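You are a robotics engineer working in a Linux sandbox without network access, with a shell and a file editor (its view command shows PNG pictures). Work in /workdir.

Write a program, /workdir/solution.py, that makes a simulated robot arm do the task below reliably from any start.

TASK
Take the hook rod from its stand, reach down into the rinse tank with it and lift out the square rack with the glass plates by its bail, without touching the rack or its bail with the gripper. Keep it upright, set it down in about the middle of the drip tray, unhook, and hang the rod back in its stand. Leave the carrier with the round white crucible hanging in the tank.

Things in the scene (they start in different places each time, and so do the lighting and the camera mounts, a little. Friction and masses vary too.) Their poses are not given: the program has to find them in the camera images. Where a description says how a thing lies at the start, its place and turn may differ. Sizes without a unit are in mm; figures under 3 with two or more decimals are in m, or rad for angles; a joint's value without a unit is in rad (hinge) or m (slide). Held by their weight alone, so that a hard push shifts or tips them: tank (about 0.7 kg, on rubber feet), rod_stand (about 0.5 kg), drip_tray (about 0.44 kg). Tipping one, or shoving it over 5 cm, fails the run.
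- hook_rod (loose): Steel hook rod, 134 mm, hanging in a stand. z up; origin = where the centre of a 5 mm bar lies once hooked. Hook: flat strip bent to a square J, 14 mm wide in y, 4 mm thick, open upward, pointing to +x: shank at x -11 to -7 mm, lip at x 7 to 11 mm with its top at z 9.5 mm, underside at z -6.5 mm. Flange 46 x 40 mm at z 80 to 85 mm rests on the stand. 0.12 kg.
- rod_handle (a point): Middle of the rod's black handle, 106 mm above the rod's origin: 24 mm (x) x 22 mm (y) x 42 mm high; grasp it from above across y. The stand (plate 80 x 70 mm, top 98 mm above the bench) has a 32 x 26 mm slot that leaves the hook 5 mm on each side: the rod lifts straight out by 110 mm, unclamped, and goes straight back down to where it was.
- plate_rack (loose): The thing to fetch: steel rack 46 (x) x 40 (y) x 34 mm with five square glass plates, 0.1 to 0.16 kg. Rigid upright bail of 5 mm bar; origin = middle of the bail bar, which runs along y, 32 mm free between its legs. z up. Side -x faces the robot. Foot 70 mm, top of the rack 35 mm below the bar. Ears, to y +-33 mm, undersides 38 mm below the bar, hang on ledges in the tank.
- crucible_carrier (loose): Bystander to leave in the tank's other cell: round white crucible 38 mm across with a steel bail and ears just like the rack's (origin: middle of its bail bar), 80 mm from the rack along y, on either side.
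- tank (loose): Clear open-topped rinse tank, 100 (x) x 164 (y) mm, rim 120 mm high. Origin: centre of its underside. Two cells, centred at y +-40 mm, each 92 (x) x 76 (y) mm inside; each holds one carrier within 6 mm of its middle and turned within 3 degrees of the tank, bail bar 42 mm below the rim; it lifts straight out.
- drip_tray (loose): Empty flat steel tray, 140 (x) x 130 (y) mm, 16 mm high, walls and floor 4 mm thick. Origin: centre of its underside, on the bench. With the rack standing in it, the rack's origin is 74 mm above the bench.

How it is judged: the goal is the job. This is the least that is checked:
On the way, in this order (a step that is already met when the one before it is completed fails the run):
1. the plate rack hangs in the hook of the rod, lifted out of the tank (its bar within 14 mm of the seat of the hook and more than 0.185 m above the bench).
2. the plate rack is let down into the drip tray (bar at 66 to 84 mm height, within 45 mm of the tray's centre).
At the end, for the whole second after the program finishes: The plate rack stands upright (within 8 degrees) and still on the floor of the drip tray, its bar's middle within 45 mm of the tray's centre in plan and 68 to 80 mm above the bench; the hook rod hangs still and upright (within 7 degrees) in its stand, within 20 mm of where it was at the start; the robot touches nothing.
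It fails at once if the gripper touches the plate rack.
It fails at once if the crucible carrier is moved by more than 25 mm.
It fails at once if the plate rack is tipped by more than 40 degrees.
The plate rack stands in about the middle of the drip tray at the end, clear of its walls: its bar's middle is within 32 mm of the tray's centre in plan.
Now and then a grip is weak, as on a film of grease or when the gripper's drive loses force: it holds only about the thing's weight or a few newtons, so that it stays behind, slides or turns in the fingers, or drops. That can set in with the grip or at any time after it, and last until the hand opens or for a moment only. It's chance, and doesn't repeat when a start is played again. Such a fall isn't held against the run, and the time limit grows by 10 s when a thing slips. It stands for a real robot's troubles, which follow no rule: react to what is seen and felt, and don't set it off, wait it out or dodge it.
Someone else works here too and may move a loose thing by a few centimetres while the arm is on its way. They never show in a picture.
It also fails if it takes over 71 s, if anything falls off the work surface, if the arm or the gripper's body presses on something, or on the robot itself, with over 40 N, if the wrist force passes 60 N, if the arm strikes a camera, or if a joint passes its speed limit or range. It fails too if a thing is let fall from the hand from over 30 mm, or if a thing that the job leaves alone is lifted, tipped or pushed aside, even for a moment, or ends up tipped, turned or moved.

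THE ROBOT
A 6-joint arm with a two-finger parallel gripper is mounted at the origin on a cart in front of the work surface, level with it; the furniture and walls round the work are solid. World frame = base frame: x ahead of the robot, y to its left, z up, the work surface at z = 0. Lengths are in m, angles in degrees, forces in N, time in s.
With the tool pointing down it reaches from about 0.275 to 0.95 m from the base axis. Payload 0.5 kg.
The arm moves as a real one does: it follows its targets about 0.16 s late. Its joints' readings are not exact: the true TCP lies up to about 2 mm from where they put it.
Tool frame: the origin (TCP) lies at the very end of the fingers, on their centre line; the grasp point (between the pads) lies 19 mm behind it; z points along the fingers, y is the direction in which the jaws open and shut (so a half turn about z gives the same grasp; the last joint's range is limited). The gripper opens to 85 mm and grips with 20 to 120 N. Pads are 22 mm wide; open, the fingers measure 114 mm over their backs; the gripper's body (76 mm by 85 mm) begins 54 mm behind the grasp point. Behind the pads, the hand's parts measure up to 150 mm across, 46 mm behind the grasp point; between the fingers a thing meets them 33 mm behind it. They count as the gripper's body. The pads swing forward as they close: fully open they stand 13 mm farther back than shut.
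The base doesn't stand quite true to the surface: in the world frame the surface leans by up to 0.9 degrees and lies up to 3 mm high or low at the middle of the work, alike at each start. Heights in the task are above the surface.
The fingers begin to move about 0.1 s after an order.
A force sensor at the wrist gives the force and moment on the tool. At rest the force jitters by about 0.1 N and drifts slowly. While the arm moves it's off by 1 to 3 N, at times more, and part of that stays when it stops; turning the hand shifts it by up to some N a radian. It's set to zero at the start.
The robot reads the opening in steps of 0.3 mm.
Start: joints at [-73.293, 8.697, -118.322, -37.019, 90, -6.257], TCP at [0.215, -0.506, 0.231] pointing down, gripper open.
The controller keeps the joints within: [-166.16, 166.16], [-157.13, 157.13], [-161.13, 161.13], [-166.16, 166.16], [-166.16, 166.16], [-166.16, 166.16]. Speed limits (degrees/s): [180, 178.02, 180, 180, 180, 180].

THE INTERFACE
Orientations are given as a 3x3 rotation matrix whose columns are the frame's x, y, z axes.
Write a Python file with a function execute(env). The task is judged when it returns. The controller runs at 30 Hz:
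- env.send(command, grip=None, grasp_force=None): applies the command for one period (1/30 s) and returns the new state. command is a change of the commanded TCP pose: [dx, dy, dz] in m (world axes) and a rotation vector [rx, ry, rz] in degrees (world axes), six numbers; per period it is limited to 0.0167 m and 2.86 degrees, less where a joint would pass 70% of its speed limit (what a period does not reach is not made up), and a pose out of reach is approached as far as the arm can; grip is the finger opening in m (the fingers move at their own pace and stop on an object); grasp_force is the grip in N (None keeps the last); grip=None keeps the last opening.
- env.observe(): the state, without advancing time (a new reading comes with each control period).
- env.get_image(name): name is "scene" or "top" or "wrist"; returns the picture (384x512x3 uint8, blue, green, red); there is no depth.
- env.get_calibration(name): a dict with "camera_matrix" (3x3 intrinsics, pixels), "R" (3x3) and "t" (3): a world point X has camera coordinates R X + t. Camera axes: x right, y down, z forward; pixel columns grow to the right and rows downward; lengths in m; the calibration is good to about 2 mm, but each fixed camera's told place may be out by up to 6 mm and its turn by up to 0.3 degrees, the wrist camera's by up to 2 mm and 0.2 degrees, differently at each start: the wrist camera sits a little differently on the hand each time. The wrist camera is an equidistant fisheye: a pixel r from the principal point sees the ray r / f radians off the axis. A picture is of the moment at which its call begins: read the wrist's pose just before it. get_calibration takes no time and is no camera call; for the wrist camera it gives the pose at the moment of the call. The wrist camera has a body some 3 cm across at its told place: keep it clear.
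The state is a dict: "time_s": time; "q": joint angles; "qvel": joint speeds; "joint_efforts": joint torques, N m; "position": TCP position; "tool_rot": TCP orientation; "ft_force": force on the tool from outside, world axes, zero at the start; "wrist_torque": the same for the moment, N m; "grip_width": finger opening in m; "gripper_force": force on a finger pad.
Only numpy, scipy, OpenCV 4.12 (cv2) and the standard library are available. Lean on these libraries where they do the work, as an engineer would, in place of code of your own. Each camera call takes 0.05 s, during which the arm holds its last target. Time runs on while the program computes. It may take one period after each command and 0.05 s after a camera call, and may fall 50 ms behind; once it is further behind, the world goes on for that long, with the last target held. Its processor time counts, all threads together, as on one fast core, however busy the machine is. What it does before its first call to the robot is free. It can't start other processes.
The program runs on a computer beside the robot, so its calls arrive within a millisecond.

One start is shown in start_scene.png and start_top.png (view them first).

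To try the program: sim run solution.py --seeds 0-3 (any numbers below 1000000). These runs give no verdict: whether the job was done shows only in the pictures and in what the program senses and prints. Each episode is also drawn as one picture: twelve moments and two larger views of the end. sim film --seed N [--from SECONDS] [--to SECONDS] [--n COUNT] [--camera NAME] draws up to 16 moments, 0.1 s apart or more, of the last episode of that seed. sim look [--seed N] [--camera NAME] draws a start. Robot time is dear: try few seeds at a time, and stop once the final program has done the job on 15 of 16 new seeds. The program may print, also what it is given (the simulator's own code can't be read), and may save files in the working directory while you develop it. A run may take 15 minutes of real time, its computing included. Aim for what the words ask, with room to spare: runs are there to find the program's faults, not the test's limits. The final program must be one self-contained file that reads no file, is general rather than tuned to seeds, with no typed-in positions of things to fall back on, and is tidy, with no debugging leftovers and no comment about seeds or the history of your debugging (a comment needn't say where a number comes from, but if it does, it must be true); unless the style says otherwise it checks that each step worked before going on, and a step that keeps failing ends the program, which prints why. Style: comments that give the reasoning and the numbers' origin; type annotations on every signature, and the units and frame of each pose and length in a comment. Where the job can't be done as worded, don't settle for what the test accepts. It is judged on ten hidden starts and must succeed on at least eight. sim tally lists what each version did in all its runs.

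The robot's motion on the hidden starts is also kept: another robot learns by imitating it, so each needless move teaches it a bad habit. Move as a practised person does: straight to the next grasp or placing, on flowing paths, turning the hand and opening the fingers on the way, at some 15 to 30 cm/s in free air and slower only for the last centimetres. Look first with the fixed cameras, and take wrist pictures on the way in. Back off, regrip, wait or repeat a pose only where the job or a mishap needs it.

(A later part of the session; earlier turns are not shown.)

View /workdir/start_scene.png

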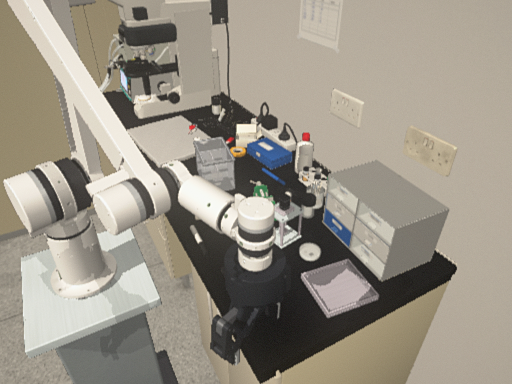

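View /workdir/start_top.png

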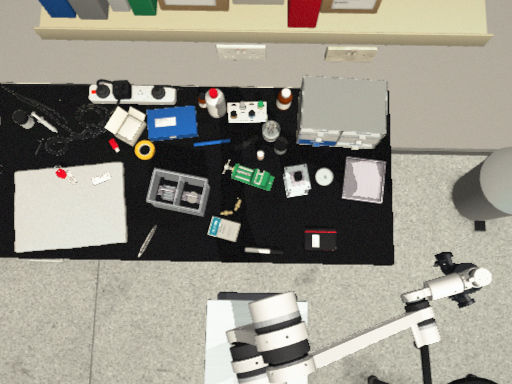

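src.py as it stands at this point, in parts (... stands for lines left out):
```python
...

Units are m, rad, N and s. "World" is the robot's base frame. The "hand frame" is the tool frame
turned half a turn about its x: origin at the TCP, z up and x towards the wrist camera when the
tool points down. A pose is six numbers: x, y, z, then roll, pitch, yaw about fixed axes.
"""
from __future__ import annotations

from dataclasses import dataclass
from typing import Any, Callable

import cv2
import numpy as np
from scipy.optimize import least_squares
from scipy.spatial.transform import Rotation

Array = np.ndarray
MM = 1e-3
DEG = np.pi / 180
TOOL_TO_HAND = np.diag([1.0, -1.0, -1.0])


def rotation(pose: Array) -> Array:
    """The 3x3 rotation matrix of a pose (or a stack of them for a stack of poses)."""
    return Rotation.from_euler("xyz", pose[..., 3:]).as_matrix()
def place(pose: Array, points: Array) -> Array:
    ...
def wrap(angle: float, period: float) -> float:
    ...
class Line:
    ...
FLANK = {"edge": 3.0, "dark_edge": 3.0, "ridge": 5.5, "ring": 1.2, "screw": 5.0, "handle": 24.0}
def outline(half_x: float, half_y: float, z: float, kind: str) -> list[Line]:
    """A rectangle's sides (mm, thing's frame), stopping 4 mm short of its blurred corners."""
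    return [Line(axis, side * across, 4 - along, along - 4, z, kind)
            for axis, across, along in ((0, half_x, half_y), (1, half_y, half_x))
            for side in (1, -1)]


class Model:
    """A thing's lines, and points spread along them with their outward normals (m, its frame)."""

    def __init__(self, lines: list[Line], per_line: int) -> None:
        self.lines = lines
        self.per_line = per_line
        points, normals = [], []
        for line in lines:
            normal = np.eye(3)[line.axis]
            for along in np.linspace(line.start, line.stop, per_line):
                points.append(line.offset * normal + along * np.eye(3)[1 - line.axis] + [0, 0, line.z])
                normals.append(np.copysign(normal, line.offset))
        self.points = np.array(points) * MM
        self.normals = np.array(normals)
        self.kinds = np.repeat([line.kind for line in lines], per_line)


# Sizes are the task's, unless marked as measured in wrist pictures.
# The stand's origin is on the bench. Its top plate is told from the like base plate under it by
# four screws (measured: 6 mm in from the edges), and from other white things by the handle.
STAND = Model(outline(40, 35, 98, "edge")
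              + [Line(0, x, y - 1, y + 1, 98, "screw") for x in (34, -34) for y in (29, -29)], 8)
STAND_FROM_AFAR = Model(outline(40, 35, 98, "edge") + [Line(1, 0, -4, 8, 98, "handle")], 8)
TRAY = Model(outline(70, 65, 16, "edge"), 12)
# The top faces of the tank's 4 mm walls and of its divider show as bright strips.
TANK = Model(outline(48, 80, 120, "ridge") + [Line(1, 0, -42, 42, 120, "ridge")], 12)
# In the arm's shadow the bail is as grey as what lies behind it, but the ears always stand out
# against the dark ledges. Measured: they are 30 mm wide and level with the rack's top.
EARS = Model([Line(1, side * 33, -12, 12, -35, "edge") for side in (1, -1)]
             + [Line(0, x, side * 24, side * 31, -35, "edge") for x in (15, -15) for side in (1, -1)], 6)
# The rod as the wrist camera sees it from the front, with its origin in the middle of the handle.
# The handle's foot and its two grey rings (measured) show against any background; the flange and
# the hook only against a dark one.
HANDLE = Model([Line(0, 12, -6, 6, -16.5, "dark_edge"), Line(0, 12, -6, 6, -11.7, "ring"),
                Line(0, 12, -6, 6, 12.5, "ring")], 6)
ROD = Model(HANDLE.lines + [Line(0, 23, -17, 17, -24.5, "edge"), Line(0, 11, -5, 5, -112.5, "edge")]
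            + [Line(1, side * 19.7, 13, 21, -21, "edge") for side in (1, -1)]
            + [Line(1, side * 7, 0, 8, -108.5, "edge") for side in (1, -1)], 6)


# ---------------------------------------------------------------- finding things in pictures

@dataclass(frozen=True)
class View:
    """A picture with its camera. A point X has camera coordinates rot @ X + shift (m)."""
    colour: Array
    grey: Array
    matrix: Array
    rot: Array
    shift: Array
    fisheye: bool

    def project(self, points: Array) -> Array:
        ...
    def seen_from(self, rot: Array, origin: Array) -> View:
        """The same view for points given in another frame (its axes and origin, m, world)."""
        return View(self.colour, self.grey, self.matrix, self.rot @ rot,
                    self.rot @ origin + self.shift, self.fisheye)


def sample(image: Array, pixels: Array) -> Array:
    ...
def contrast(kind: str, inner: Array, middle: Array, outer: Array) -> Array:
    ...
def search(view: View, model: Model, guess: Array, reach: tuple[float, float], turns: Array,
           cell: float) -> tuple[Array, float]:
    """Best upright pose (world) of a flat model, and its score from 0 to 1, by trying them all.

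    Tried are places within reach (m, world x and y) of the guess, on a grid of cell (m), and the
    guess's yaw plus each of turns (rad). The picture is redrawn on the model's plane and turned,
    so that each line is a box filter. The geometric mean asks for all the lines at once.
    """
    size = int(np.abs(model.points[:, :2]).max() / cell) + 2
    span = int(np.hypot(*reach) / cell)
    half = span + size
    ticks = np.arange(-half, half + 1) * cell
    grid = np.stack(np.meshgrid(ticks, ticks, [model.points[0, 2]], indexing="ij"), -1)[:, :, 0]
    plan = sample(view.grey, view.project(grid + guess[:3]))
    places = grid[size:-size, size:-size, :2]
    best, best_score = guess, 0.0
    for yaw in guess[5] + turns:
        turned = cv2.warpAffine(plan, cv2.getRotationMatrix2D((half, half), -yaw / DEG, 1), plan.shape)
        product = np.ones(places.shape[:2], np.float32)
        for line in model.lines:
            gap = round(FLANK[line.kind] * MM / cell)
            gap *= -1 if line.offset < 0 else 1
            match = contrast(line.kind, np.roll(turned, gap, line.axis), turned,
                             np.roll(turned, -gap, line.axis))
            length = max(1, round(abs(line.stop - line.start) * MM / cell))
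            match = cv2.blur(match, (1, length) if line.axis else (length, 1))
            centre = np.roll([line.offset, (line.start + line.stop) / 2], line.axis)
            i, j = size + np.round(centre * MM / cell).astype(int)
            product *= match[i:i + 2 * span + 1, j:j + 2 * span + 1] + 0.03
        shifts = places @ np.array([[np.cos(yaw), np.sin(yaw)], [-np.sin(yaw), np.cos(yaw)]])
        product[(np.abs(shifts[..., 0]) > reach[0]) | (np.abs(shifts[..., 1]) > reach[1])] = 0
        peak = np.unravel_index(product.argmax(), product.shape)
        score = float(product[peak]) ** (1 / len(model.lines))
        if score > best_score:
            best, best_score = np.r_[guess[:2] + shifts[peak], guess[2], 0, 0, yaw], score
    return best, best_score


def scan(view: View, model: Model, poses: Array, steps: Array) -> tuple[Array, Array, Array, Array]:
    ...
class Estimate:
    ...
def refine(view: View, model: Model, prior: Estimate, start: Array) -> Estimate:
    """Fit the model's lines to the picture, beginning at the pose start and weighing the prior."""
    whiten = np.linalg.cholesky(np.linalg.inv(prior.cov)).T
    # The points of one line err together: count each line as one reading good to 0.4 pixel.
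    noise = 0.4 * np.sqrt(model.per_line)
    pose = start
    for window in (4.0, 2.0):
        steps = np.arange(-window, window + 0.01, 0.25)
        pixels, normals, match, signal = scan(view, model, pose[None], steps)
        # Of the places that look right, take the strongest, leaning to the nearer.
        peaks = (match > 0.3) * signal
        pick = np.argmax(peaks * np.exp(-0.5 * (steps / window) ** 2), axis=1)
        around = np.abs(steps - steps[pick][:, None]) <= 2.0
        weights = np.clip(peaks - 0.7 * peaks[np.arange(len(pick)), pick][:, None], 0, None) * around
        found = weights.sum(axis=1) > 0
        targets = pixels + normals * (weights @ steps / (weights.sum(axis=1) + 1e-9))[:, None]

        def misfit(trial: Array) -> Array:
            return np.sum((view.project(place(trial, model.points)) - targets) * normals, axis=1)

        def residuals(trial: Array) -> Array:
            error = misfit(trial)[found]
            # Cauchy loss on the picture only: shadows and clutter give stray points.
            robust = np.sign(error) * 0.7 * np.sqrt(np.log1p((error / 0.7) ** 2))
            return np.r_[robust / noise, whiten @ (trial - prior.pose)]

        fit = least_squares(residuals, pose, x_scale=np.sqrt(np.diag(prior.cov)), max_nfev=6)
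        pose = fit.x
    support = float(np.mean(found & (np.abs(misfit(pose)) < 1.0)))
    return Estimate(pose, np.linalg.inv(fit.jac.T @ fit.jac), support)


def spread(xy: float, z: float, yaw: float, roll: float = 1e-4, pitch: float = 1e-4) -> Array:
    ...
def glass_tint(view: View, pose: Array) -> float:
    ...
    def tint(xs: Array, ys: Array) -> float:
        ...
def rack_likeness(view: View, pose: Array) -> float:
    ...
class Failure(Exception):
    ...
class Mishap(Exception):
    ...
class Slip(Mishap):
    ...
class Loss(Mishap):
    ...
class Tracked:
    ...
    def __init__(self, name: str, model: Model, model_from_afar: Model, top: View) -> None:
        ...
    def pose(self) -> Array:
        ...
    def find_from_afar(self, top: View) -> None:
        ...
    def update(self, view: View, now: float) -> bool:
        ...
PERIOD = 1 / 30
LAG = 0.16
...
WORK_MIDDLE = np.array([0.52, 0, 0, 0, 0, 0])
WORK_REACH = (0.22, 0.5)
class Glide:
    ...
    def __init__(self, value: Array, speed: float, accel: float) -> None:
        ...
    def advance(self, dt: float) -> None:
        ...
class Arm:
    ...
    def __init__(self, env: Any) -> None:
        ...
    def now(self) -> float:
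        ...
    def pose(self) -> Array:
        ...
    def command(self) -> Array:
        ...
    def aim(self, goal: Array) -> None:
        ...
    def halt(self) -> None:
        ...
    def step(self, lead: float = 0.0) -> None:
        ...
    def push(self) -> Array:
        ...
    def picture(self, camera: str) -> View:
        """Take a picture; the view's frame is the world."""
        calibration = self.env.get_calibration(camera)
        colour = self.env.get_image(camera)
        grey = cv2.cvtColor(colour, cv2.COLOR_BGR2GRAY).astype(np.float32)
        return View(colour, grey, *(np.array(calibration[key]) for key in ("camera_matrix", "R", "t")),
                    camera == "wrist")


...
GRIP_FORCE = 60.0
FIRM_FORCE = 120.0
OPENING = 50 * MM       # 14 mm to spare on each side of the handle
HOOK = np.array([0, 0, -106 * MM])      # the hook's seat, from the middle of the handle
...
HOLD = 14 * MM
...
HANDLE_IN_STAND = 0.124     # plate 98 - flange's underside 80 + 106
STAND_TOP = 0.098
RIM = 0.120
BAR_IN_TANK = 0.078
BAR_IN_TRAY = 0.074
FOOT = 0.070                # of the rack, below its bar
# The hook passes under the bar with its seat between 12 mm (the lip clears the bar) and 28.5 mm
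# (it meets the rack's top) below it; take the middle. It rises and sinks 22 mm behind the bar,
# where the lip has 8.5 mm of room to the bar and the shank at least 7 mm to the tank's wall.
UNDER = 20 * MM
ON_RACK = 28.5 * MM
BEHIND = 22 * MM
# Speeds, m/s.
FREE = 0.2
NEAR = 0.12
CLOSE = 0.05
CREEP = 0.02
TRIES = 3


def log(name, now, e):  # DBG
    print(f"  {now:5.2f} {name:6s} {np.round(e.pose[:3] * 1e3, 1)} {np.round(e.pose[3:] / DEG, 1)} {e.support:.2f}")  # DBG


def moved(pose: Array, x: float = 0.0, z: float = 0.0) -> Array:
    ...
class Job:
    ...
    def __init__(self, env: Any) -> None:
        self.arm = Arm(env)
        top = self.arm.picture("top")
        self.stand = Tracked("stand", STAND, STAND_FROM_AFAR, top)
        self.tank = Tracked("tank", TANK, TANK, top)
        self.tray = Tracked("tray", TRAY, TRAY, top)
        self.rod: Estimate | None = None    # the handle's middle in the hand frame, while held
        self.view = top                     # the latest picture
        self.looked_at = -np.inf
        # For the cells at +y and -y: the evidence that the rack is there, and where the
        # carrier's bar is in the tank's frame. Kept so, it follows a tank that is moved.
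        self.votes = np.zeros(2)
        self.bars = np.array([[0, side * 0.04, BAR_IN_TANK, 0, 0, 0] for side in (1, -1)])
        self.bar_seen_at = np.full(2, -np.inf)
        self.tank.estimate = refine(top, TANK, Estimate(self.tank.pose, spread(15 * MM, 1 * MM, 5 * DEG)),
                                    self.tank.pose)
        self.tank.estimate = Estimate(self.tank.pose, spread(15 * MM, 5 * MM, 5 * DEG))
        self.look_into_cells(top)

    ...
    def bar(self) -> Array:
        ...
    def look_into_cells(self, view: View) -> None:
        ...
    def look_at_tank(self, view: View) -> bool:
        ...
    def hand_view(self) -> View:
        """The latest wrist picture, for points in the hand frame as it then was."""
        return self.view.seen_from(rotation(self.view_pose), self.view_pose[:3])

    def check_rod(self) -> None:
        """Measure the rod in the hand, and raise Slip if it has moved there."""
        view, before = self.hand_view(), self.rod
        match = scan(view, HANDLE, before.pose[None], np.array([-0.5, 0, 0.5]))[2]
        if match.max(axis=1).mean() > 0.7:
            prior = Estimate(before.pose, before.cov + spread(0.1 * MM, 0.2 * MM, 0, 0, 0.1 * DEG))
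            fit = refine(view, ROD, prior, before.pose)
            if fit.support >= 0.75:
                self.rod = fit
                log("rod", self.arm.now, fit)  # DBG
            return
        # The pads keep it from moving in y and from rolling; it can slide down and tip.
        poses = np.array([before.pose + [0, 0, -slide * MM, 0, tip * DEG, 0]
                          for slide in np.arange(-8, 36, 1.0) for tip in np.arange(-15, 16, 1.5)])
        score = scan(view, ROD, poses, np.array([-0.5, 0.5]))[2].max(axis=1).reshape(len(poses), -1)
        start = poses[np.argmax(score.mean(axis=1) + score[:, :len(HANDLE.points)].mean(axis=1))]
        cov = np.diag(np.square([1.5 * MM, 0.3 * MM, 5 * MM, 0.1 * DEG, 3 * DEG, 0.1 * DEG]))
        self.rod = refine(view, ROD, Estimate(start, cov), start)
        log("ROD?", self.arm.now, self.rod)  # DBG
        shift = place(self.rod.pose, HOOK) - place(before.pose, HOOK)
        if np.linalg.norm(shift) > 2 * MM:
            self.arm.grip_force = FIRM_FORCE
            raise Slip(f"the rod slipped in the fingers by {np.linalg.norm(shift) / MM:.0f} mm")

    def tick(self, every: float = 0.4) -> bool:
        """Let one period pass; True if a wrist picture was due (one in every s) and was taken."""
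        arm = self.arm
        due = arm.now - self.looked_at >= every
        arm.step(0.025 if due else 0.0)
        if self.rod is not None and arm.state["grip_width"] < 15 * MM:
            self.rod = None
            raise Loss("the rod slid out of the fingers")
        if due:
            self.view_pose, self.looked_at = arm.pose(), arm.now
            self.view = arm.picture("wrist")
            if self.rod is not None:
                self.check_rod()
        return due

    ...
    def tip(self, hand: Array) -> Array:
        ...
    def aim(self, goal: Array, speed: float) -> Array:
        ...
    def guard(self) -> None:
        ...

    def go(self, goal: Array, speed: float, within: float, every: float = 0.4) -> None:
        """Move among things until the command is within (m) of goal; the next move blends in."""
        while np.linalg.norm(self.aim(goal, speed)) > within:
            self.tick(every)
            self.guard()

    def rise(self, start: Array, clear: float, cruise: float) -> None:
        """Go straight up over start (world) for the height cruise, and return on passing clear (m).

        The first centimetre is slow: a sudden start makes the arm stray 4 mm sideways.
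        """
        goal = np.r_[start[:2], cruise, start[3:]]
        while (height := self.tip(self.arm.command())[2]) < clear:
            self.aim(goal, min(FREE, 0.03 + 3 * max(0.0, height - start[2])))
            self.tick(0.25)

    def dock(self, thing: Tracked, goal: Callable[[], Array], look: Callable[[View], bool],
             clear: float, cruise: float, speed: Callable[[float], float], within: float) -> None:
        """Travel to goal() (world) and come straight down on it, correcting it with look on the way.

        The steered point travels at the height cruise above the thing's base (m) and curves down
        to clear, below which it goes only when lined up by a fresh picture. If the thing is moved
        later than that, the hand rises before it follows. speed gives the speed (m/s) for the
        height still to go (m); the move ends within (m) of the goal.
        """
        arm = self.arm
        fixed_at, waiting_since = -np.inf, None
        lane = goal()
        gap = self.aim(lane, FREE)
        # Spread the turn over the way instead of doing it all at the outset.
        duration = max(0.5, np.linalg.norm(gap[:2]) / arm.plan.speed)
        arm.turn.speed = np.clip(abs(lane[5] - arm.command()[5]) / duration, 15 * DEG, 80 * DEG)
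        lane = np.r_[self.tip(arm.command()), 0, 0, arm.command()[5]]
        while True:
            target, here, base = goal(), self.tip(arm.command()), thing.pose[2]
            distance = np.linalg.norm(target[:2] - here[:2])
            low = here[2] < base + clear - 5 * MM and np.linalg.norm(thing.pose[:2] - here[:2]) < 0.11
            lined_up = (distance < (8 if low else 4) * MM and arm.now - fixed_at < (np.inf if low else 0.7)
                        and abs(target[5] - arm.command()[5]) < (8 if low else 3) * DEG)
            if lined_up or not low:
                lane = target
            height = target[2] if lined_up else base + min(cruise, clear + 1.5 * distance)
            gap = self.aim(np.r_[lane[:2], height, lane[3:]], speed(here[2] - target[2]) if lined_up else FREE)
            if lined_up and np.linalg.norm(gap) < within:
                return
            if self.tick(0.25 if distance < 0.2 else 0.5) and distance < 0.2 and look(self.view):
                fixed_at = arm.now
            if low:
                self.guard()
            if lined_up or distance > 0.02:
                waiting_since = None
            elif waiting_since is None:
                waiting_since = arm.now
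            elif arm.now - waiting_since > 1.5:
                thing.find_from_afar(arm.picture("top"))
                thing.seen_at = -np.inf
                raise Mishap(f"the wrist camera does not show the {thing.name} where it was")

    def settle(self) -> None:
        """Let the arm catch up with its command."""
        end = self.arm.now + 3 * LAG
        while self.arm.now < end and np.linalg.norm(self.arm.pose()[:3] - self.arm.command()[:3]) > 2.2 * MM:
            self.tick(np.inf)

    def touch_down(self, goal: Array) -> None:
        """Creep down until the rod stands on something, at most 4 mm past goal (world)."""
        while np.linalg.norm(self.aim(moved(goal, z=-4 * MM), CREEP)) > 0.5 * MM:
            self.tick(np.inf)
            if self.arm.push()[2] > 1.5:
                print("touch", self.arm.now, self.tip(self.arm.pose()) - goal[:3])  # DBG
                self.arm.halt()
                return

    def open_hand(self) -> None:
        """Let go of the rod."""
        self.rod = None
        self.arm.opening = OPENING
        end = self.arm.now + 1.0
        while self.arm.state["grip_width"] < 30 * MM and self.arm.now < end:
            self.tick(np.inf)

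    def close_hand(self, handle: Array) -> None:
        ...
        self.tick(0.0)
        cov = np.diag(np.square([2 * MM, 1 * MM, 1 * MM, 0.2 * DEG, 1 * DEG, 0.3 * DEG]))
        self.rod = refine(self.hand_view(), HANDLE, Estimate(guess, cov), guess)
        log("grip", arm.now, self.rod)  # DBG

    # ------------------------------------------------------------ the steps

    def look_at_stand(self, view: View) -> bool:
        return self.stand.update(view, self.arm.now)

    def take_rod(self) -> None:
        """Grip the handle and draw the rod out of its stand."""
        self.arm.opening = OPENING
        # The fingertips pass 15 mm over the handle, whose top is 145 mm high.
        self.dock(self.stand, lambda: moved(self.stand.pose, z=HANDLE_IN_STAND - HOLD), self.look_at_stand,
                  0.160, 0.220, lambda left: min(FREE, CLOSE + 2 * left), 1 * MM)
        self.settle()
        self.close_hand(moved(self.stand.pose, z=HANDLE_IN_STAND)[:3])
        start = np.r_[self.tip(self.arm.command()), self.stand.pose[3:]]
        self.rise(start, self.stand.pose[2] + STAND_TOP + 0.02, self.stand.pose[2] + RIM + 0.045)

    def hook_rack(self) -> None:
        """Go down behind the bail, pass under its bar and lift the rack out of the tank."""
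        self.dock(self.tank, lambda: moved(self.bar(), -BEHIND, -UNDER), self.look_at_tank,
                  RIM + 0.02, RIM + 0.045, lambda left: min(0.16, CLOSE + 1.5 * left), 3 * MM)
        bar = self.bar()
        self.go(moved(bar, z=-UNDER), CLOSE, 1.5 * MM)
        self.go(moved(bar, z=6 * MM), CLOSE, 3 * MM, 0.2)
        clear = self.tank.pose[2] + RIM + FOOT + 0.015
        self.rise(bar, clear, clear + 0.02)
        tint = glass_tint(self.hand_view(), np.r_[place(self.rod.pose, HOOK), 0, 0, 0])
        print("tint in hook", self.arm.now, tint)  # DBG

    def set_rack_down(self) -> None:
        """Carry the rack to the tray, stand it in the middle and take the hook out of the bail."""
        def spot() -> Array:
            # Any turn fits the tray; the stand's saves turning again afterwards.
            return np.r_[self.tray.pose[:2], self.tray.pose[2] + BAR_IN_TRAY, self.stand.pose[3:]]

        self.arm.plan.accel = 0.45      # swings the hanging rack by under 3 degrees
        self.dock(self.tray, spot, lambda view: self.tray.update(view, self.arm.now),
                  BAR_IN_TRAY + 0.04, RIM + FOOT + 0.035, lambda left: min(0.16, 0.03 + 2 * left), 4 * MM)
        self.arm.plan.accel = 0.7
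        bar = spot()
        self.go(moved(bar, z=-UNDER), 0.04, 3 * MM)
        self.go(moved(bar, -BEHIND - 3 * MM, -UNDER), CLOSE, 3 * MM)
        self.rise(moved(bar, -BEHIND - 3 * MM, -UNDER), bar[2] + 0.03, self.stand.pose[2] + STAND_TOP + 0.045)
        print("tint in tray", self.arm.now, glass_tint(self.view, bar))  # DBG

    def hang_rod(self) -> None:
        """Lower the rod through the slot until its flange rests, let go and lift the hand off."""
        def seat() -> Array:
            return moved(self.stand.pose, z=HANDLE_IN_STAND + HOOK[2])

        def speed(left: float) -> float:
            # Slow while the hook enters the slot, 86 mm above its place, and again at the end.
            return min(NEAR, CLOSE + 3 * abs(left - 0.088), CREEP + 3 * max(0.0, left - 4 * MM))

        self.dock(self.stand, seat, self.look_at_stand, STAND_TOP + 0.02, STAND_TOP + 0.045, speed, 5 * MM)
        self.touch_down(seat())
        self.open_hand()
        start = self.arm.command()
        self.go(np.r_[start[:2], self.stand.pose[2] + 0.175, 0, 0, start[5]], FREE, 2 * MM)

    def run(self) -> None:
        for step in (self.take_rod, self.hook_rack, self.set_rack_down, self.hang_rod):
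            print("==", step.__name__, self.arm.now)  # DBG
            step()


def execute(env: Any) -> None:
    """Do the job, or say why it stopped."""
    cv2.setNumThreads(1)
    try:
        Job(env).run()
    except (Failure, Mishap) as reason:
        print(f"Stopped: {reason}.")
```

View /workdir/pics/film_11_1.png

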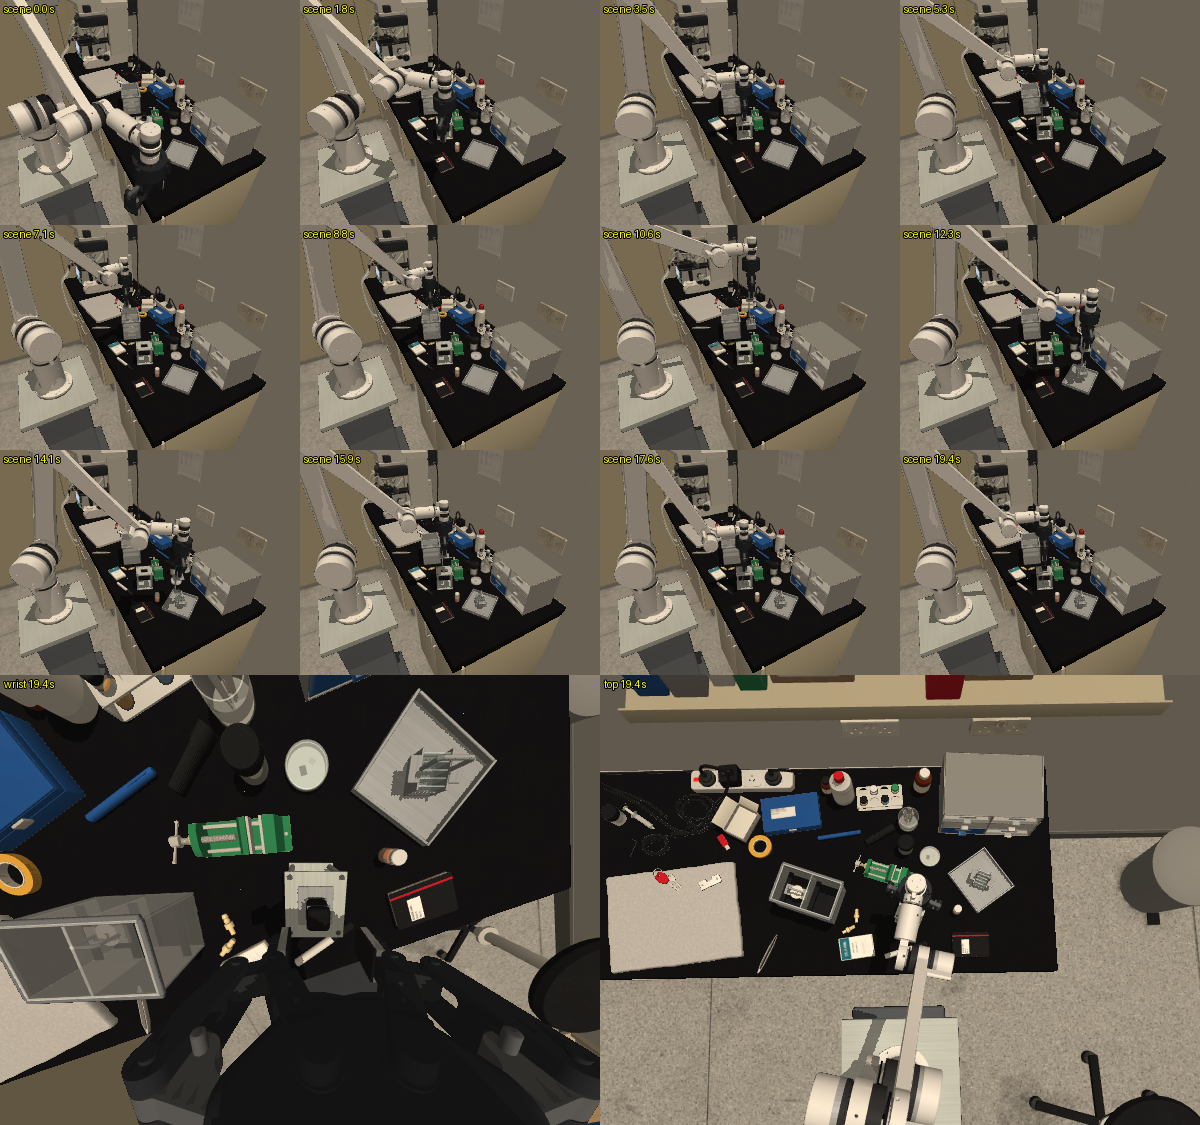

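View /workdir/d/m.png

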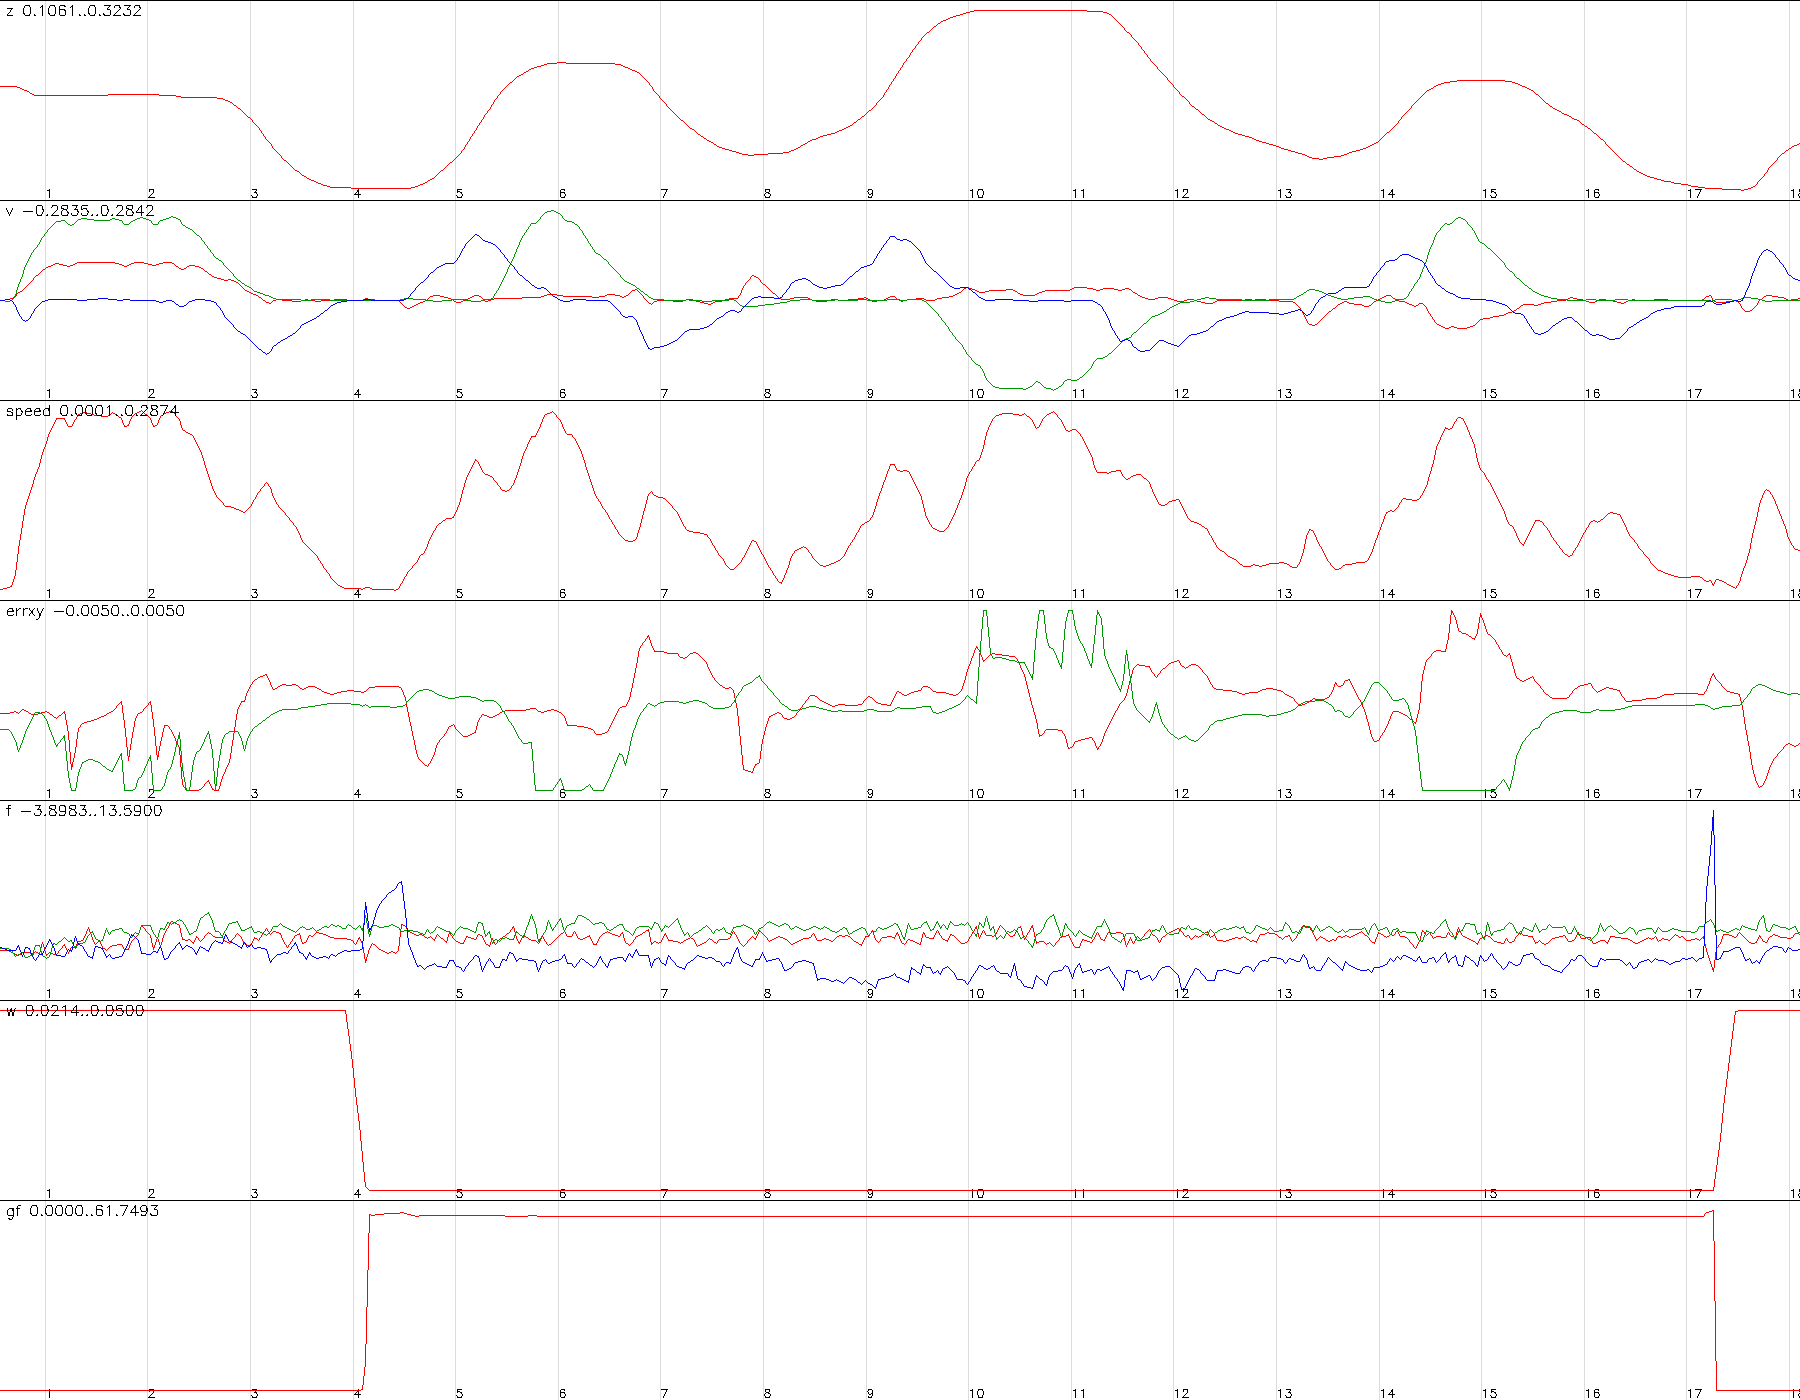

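```bash
cd /workdir; python3 - <<'E'
s=open('src.py').read()
def R(a,b):
    global s
    assert s.count(a)==1,(s.count(a),a)
    s=s.replace(a,b)
R("from dataclasses import dataclass\n","from dataclasses import dataclass, replace\nfrom itertools import product\n")
s=s.replace("        product = np.ones","        joint = np.ones").replace("product *= ","joint *= ").replace("product[","joint[").replace("product.argmax(), product.shape","joint.argmax(), joint.shape")
R("    fisheye: bool\n","    fisheye: bool\n    free: Array     # 1 where the bench can be seen, 0 where the hand or the rod is in the way\n")
R('''        return View(self.colour, self.grey, self.matrix, self.rot @ rot,
                    self.rot @ origin + self.shift, self.fisheye)
''','''        return replace(self, rot=self.rot @ rot, shift=self.rot @ origin + self.shift)

    def hide(self, pose: Array, boxes: list[Box]) -> None:
        """Mark as hidden what lies behind boxes (mm, in the frame that has this pose)."""
        for box in boxes:
            pixels = self.project(place(pose, np.array(list(product(*box))) * MM))
            cv2.fillConvexPoly(self.free, cv2.convexHull(pixels.round().astype(np.int32)), 0)
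''')
R("Array = np.ndarray\n","Array = np.ndarray\nBox = tuple[tuple[float, float], ...]    # from and to along x, y and z\n")
R('''        found = weights.sum(axis=1) > 0
''','''        visible = cv2.remap(view.free, pixels[None].astype(np.float32), None, cv2.INTER_NEAREST)[0] > 0
        found = visible & (weights.sum(axis=1) > 0)
''')
R("    support = float(np.mean(found & (np.abs(misfit(pose)) < 1.0)))\n","    # What the hand hides does not count against the fit, up to 40% of the model.\n    support = float(np.sum(found & (np.abs(misfit(pose)) < 1.0)) / max(visible.sum(), 0.6 * len(found)))\n")
R('''camera == "wrist")''','''camera == "wrist", np.ones(grey.shape, np.uint8))''')
R('''

# ---------------------------------------------------------------- finding''','''
# The rod's flange, hook and handle with 2 mm to spare (mm, from the handle's middle).
ROD_BOXES = [((-25, 25), (-22, 22), (-26, -21)), ((-13, 13), (-9, 9), (-113, -96)),
             ((-14, 14), (-13, 13), (-21, 21))]


# ---------------------------------------------------------------- finding''')
R('''        return self.view.seen_from(rotation(self.view_pose), self.view_pose[:3])
''','''        view = self.view.seen_from(rotation(self.view_pose), self.view_pose[:3])
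        return replace(view, free=np.ones_like(view.free))
''')
R('''            if self.rod is not None:
                self.check_rod()
        return due
''','''            pad = arm.state["grip_width"] / 2 / MM
            for side in (1, -1):    # a finger and its links (mm, hand frame)
                self.view.hide(self.view_pose, [((-13, 13), (side * pad, side * (pad + 14)), (0, 40)),
                                                ((-20, 20), (side * pad, side * (pad + 35)), (40, 70))])
            if self.rod is not None:
                self.check_rod()
                self.view.hide(np.r_[place(self.view_pose, self.rod.pose[:3]), self.view_pose[3:] + self.rod.pose[3:]],
                               ROD_BOXES)
        return due
''')
R('''            self.arm.grip_force = FIRM_FORCE
            raise Slip(f"the rod slipped in the fingers by {np.linalg.norm(shift) / MM:.0f} mm")
''','''            self.arm.grip_force = FIRM_FORCE
            news = f"the rod slipped in the fingers by {np.linalg.norm(shift) / MM:.0f} mm"
            if self.regrip_on_slip:
                self.arm.halt()
                raise Slip(news)
            print(f"{self.arm.now:.1f} s: {news}; going on with the hook where it now is.")
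''')
R('''        self.view = top                     # the latest picture
''','''        self.regrip_on_slip = False         # else a slip is only allowed for
        self.view = top                     # the latest picture
        self.view_pose = self.arm.pose()    # the hand's pose (world) when it was taken
''')
R('''        while np.linalg.norm(self.aim(goal, speed)) > within:
            self.tick(every)
            self.guard()
''','''        self.arm.plan.speed = speed
        while np.linalg.norm(self.aim(goal, speed)) > within:
            self.tick(every)
            self.guard()
''')
R("        lane = goal()\n        gap = self.aim(lane, FREE)\n","        arm.plan.speed = TRAVEL\n        lane = goal()\n        gap = self.aim(lane, FREE)\n")
R("FREE = 0.2\n","TRAVEL = 0.28\nFREE = 0.2\n")
a=s.index("    def touch_down"); b=s.index("    def open_hand")
s=s[:a]+'''    def touch_down(self, goal: Array) -> None:
        """Creep down until the rod is felt to rest, or has come within 1 mm of goal (world)."""
        end = self.arm.now + 1.5
        while self.tip(self.arm.pose())[2] > goal[2] + 1 * MM and self.arm.push()[2] < 2 and self.arm.now < end:
            self.aim(moved(goal, z=-1 * MM), CREEP)
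            self.tick(np.inf)
        print("touch", self.arm.now, self.tip(self.arm.pose()) - goal[:3], self.arm.push())  # DBG
        self.arm.halt()

'''+s[b:]
a=s.index("    def look_at_stand")
s=s[:a]+'''    def look_at_stand(self, view: View) -> bool:
        """Follow the stand; True if the picture showed it."""
        return self.stand.update(view, self.arm.now)

    def take_rod(self) -> None:
        """Grip the handle and draw the rod out of its stand."""
        self.arm.opening = OPENING
        # The fingertips pass 15 mm over the handle, whose top is 145 mm high.
        self.dock(self.stand, lambda: moved(self.stand.pose, z=HANDLE_IN_STAND - HOLD), self.look_at_stand,
                  0.160, 0.230, lambda left: min(FREE, CLOSE + 2 * left), 1 * MM)
        self.settle()
        self.close_hand(moved(self.stand.pose, z=HANDLE_IN_STAND)[:3])
        self.regrip_on_slip = True
        start = np.r_[self.tip(self.arm.command()), self.stand.pose[3:]]
        self.rise(start, self.stand.pose[2] + STAND_TOP + 0.02, self.stand.pose[2] + RIM + 0.045)

    def hook_rack(self) -> None:
        """Go down behind the bail, pass under its bar and lift the rack out of the tank."""
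        self.dock(self.tank, lambda: moved(self.bar(), -BEHIND, -UNDER), self.look_at_tank,
                  RIM + 0.02, RIM + 0.045, lambda left: min(0.16, CLOSE + 1.5 * left), 3 * MM)
        bar = self.bar()
        clear = self.tank.pose[2] + RIM + FOOT + 0.015
        try:
            self.go(moved(bar, z=-UNDER), CLOSE, 1.5 * MM)
            self.go(moved(bar, z=-2 * MM), CLOSE, 8 * MM, 0.2)
            self.rise(bar, clear - 0.03, clear + 0.02, 0.15)
        except (Loss, Failure):
            raise
        except Mishap:
            self.regrip_on_slip = False
            self.unhook(bar, BEHIND, self.tank.pose[2] + RIM + 0.02)
            raise
        self.regrip_on_slip = False
        self.rise(bar, clear, clear + 0.02)
        tint = glass_tint(self.hand_view(), np.r_[place(self.rod.pose, HOOK), 0, 0, 0])
        print("tint in hook", self.arm.now, tint)  # DBG

    def unhook(self, bar: Array, back: float, clear: float) -> None:
        """Let the rack's bar down to its pose (world), draw the hook back (m), rise to clear (m)."""
        while self.aim(moved(bar, z=-UNDER), min(NEAR, 0.04 + 2 * max(0.0, self.tip(self.arm.command())[2] - bar[2])))[2] < -3 * MM:
            self.tick(0.25)
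            self.guard()
        self.go(moved(bar, -back, -UNDER), CLOSE, 3 * MM)
        self.rise(moved(bar, -back, -UNDER), clear, max(clear + 0.02, self.stand.pose[2] + STAND_TOP + 0.045))

    def set_rack_down(self) -> None:
        """Carry the rack to the tray, stand it in the middle and take the hook out of the bail."""
        def spot() -> Array:
            # Any turn fits the tray; the stand's saves turning again afterwards.
            return np.r_[self.tray.pose[:2], self.tray.pose[2] + BAR_IN_TRAY, self.stand.pose[3:]]

        self.arm.plan.accel = 0.45      # swings the hanging rack by under 3 degrees
        self.dock(self.tray, spot, lambda view: self.tray.update(view, self.arm.now),
                  BAR_IN_TRAY + 0.04, RIM + FOOT + 0.035, lambda left: min(0.16, 0.04 + 2 * left), 10 * MM)
        self.arm.plan.accel = 0.7
        bar = spot()
        self.unhook(bar, BEHIND + 3 * MM, bar[2] + 0.03)
        print("tint in tray", self.arm.now, glass_tint(self.view, bar))  # DBG

    def seat_rod(self) -> None:
        """Lower the rod through the slot until its flange rests, and let go."""
        def seat() -> Array:
            return moved(self.stand.pose, z=HANDLE_IN_STAND + HOOK[2])

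        def speed(left: float) -> float:
            # Slow while the hook enters the slot, 86 mm above its place, and again at the end.
            return min(NEAR, CLOSE + 3 * abs(left - 0.088), CREEP + 4 * max(0.0, left - 4 * MM))

        self.regrip_on_slip = False
        self.dock(self.stand, seat, self.look_at_stand, STAND_TOP + 0.02, STAND_TOP + 0.045, speed, 5 * MM)
        self.touch_down(seat())
        self.open_hand()

    def withdraw(self) -> None:
        """Lift the open hand clear of the handle."""
        start = self.arm.command()
        self.go(np.r_[start[:2], self.stand.pose[2] + 0.175, 0, 0, start[5]], FREE, 2 * MM)

    def fetch(self) -> None:
        """Get the rack onto the hook. A grip that slipped is renewed in the stand first."""
        if self.rod is not None and self.arm.grip_force == FIRM_FORCE:
            self.seat_rod()
        if self.rod is None:
            self.take_rod()
        self.hook_rack()

    def run(self) -> None:
        for step in (self.fetch, self.set_rack_down, self.seat_rod, self.withdraw):
            print("==", step.__name__, self.arm.now)  # DBG
            for attempt in range(1, TRIES + 1):
                try:
                    step()
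                    break
                except Mishap as mishap:
                    print(f"{self.arm.now:.1f} s: {mishap}.")
                    if attempt == TRIES or isinstance(mishap, Loss):
                        raise Failure(f"{step.__name__} failed {TRIES} times") from mishap


def execute(env: Any) -> None:
    """Do the job, or say why it stopped."""
    cv2.setNumThreads(1)
    try:
        Job(env).run()
    except Failure as reason:
        print(f"Stopped: {reason}.")
'''
R("def rise(self, start: Array, clear: float, cruise: float) -> None:","def rise(self, start: Array, clear: float, cruise: float, every: float = 0.25) -> None:")
R("start[2])))\n            self.tick(0.25)","start[2])))\n            self.tick(every)")
R("        lane = np.r_[self.tip(arm.command()), 0, 0, arm.command()[5]]\n","        lane = np.r_[self.tip(arm.command()), 0, 0, arm.command()[5]]\n")
R('''    print(f"  {now:5.2f}''','''    if not name.startswith(("cell", "tray")) or e.support < 0.7: print(f"  {now:5.2f}''')
open('src.py','w').write(s)
E
cat > go.sh <<'E'
cat src.py devtail.py > dev.py; sim run dev.py --seeds $1 > d/last.txt; cat d/last.txt >> d/all.txt
grep -vE '^ +[0-9.]+ (stand|tank|tray|cell.|rod) .* (0\.[789].|1\.00)$|cell|votes|afar|printed' d/last.txt
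E
sh go.sh 2-7
```

```text
seed 2: ran (21.1 s, 0.47 s of it while the program computed)
  peaks (forces smoothed over 0.04 s; joint_speed as a share of its limit): {'wrist_N': 5.89, 'joint_speed': 0.25}; upsets: ['drip_tray was moved 19 mm at 13.4 s']
    == fetch 0.0
       4.72 grip   [-1.5  0.  13. ] [-0.  -0.7 -0. ] 1.00
    tint in hook 9.95 0.0406977838648574
    == set_rack_down 9.95
    tint in tray 15.2333 0.03562791304346717
    == seat_rod 15.2333
    touch 18.9 [ 0.00040266 -0.00031273  0.00080602] [-0.02678328  0.09060656 -0.05168716]
    == withdraw 19.1
    saved /workdir/d/r24514_1385_971.pkl
seed 3: ran (20.11 s, 0.54 s of it while the program computed)
  peaks (forces smoothed over 0.04 s; joint_speed as a share of its limit): {'wrist_N': 5.0, 'joint_speed': 0.23}; upsets: ['drip_tray was moved 25 mm at 2.0 s']
    == fetch 0.0
       4.12 grip   [-1.9  0.  13.1] [ 0.  -0.7  0. ] 1.00
    tint in hook 10.075 0.04237794254001249
    == set_rack_down 10.075
    tint in tray 15.075 0.03368327524186594
    == seat_rod 15.075
      17.09 stand  [ 451.2 -112.1   -1.6] [ 0.  -0.  -1.8] 0.65
      17.38 stand  [ 451.  -112.4   -1.3] [ 0.  -0.  -1.5] 0.65
    touch 17.8583 [5.48389927e-04 8.46751594e-06 6.62856979e-04] [-0.15903944  0.3246231  -0.03261204]
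    == withdraw 18.0583
    saved /workdir/d/r24473_1389_780.pkl
seed 4: ran (19.67 s, 0.48 s of it while the program computed)
  peaks (forces smoothed over 0.04 s; joint_speed as a share of its limit): {'wrist_N': 6.41, 'joint_speed': 0.25}
    == fetch 0.0
       4.22 grip   [-1.3  0.  13. ] [ 0.  -0.7  0. ] 0.94
    tint in hook 9.8667 0.0379827055372977
    == set_rack_down 9.8667
    tint in tray 14.6 0.02048443538742535
    == seat_rod 14.6
      14.80 stand  [414.5 -71.   -4.8] [  0.   -0.  -21.3] 0.44
      15.08 stand  [414.6 -71.1  -4.8] [  0.   -0.  -21.5] 0.47
      15.37 stand  [414.7 -71.1  -4.9] [  0.   -0.  -21.9] 0.44
    touch 17.4667 [ 0.00047835 -0.00032434  0.00085159] [ 0.20782791 -0.0483459  -0.12004475]
    == withdraw 17.6667
    saved /workdir/d/r24482_1387_48.pkl
seed 5: ran (20.57 s, 0.49 s of it while the program computed)
  peaks (forces smoothed over 0.04 s; joint_speed as a share of its limit): {'wrist_N': 6.08, 'joint_speed': 0.28}
    == fetch 0.0
       4.19 grip   [-1.3  0.  13. ] [ 0.  -0.7  0. ] 1.00
    tint in hook 9.9083 0.015273674561856042
    == set_rack_down 9.9083
    tint in tray 15.1583 0.03180435895242402
    == seat_rod 15.1583
    touch 18.375 [ 0.00052137 -0.000144    0.00098252] [-0.0890617   0.40879646  0.1597521 ]
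    == withdraw 18.575
    saved /workdir/d/r24482_1388_423.pkl
seed 6: ran (20.46 s, 0.47 s of it while the program computed)
  peaks (forces smoothed over 0.04 s; joint_speed as a share of its limit): {'wrist_N': 6.31, 'joint_speed': 0.22}
    == fetch 0.0
       4.17 grip   [-1.5  0.  12.9] [ 0.  -0.5  0. ] 0.94
    tint in hook 10.1583 0.021690490751991105
    == set_rack_down 10.1583
    tint in tray 15.375 0.013968181813781656
    == seat_rod 15.375
    touch 18.2583 [ 0.0004632  -0.00032149  0.00074196] [-0.07048399  0.02008048  0.06067306]
    == withdraw 18.4583
    saved /workdir/d/r24527_1419_524.pkl
seed 7: ran (19.9 s, 0.43 s of it while the program computed)
  peaks (forces smoothed over 0.04 s; joint_speed as a share of its limit): {'wrist_N': 6.46, 'joint_speed': 0.61}
    == fetch 0.0
       4.38 grip   [ 1.2 -0.  12.6] [-0.  -0.2 -0. ] 1.00
    tint in hook 9.8167 0.024919673813722606
    == set_rack_down 9.8167
    tint in tray 14.6167 0.020356099216902963
    == seat_rod 14.6167
    touch 17.7 [0.00032114 0.00072426 0.00095087] [ 0.08320262  0.16403325 -0.0808935 ]
    == withdraw 17.9
    saved /workdir/d/r24536_1427_884.pkl
seed 2 drawn, picture: /workdir/pics/film_17_2.png
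seed 3 drawn, picture: /workdir/pics/film_17_3.png
seed 4 drawn, picture: /workdir/pics/film_17_4.png
seed 5 drawn, picture: /workdir/pics/film_17_5.png
seed 6 drawn, picture: /workdir/pics/film_17_6.png
seed 7 drawn, picture: /workdir/pics/film_17_7.png
6 run
```

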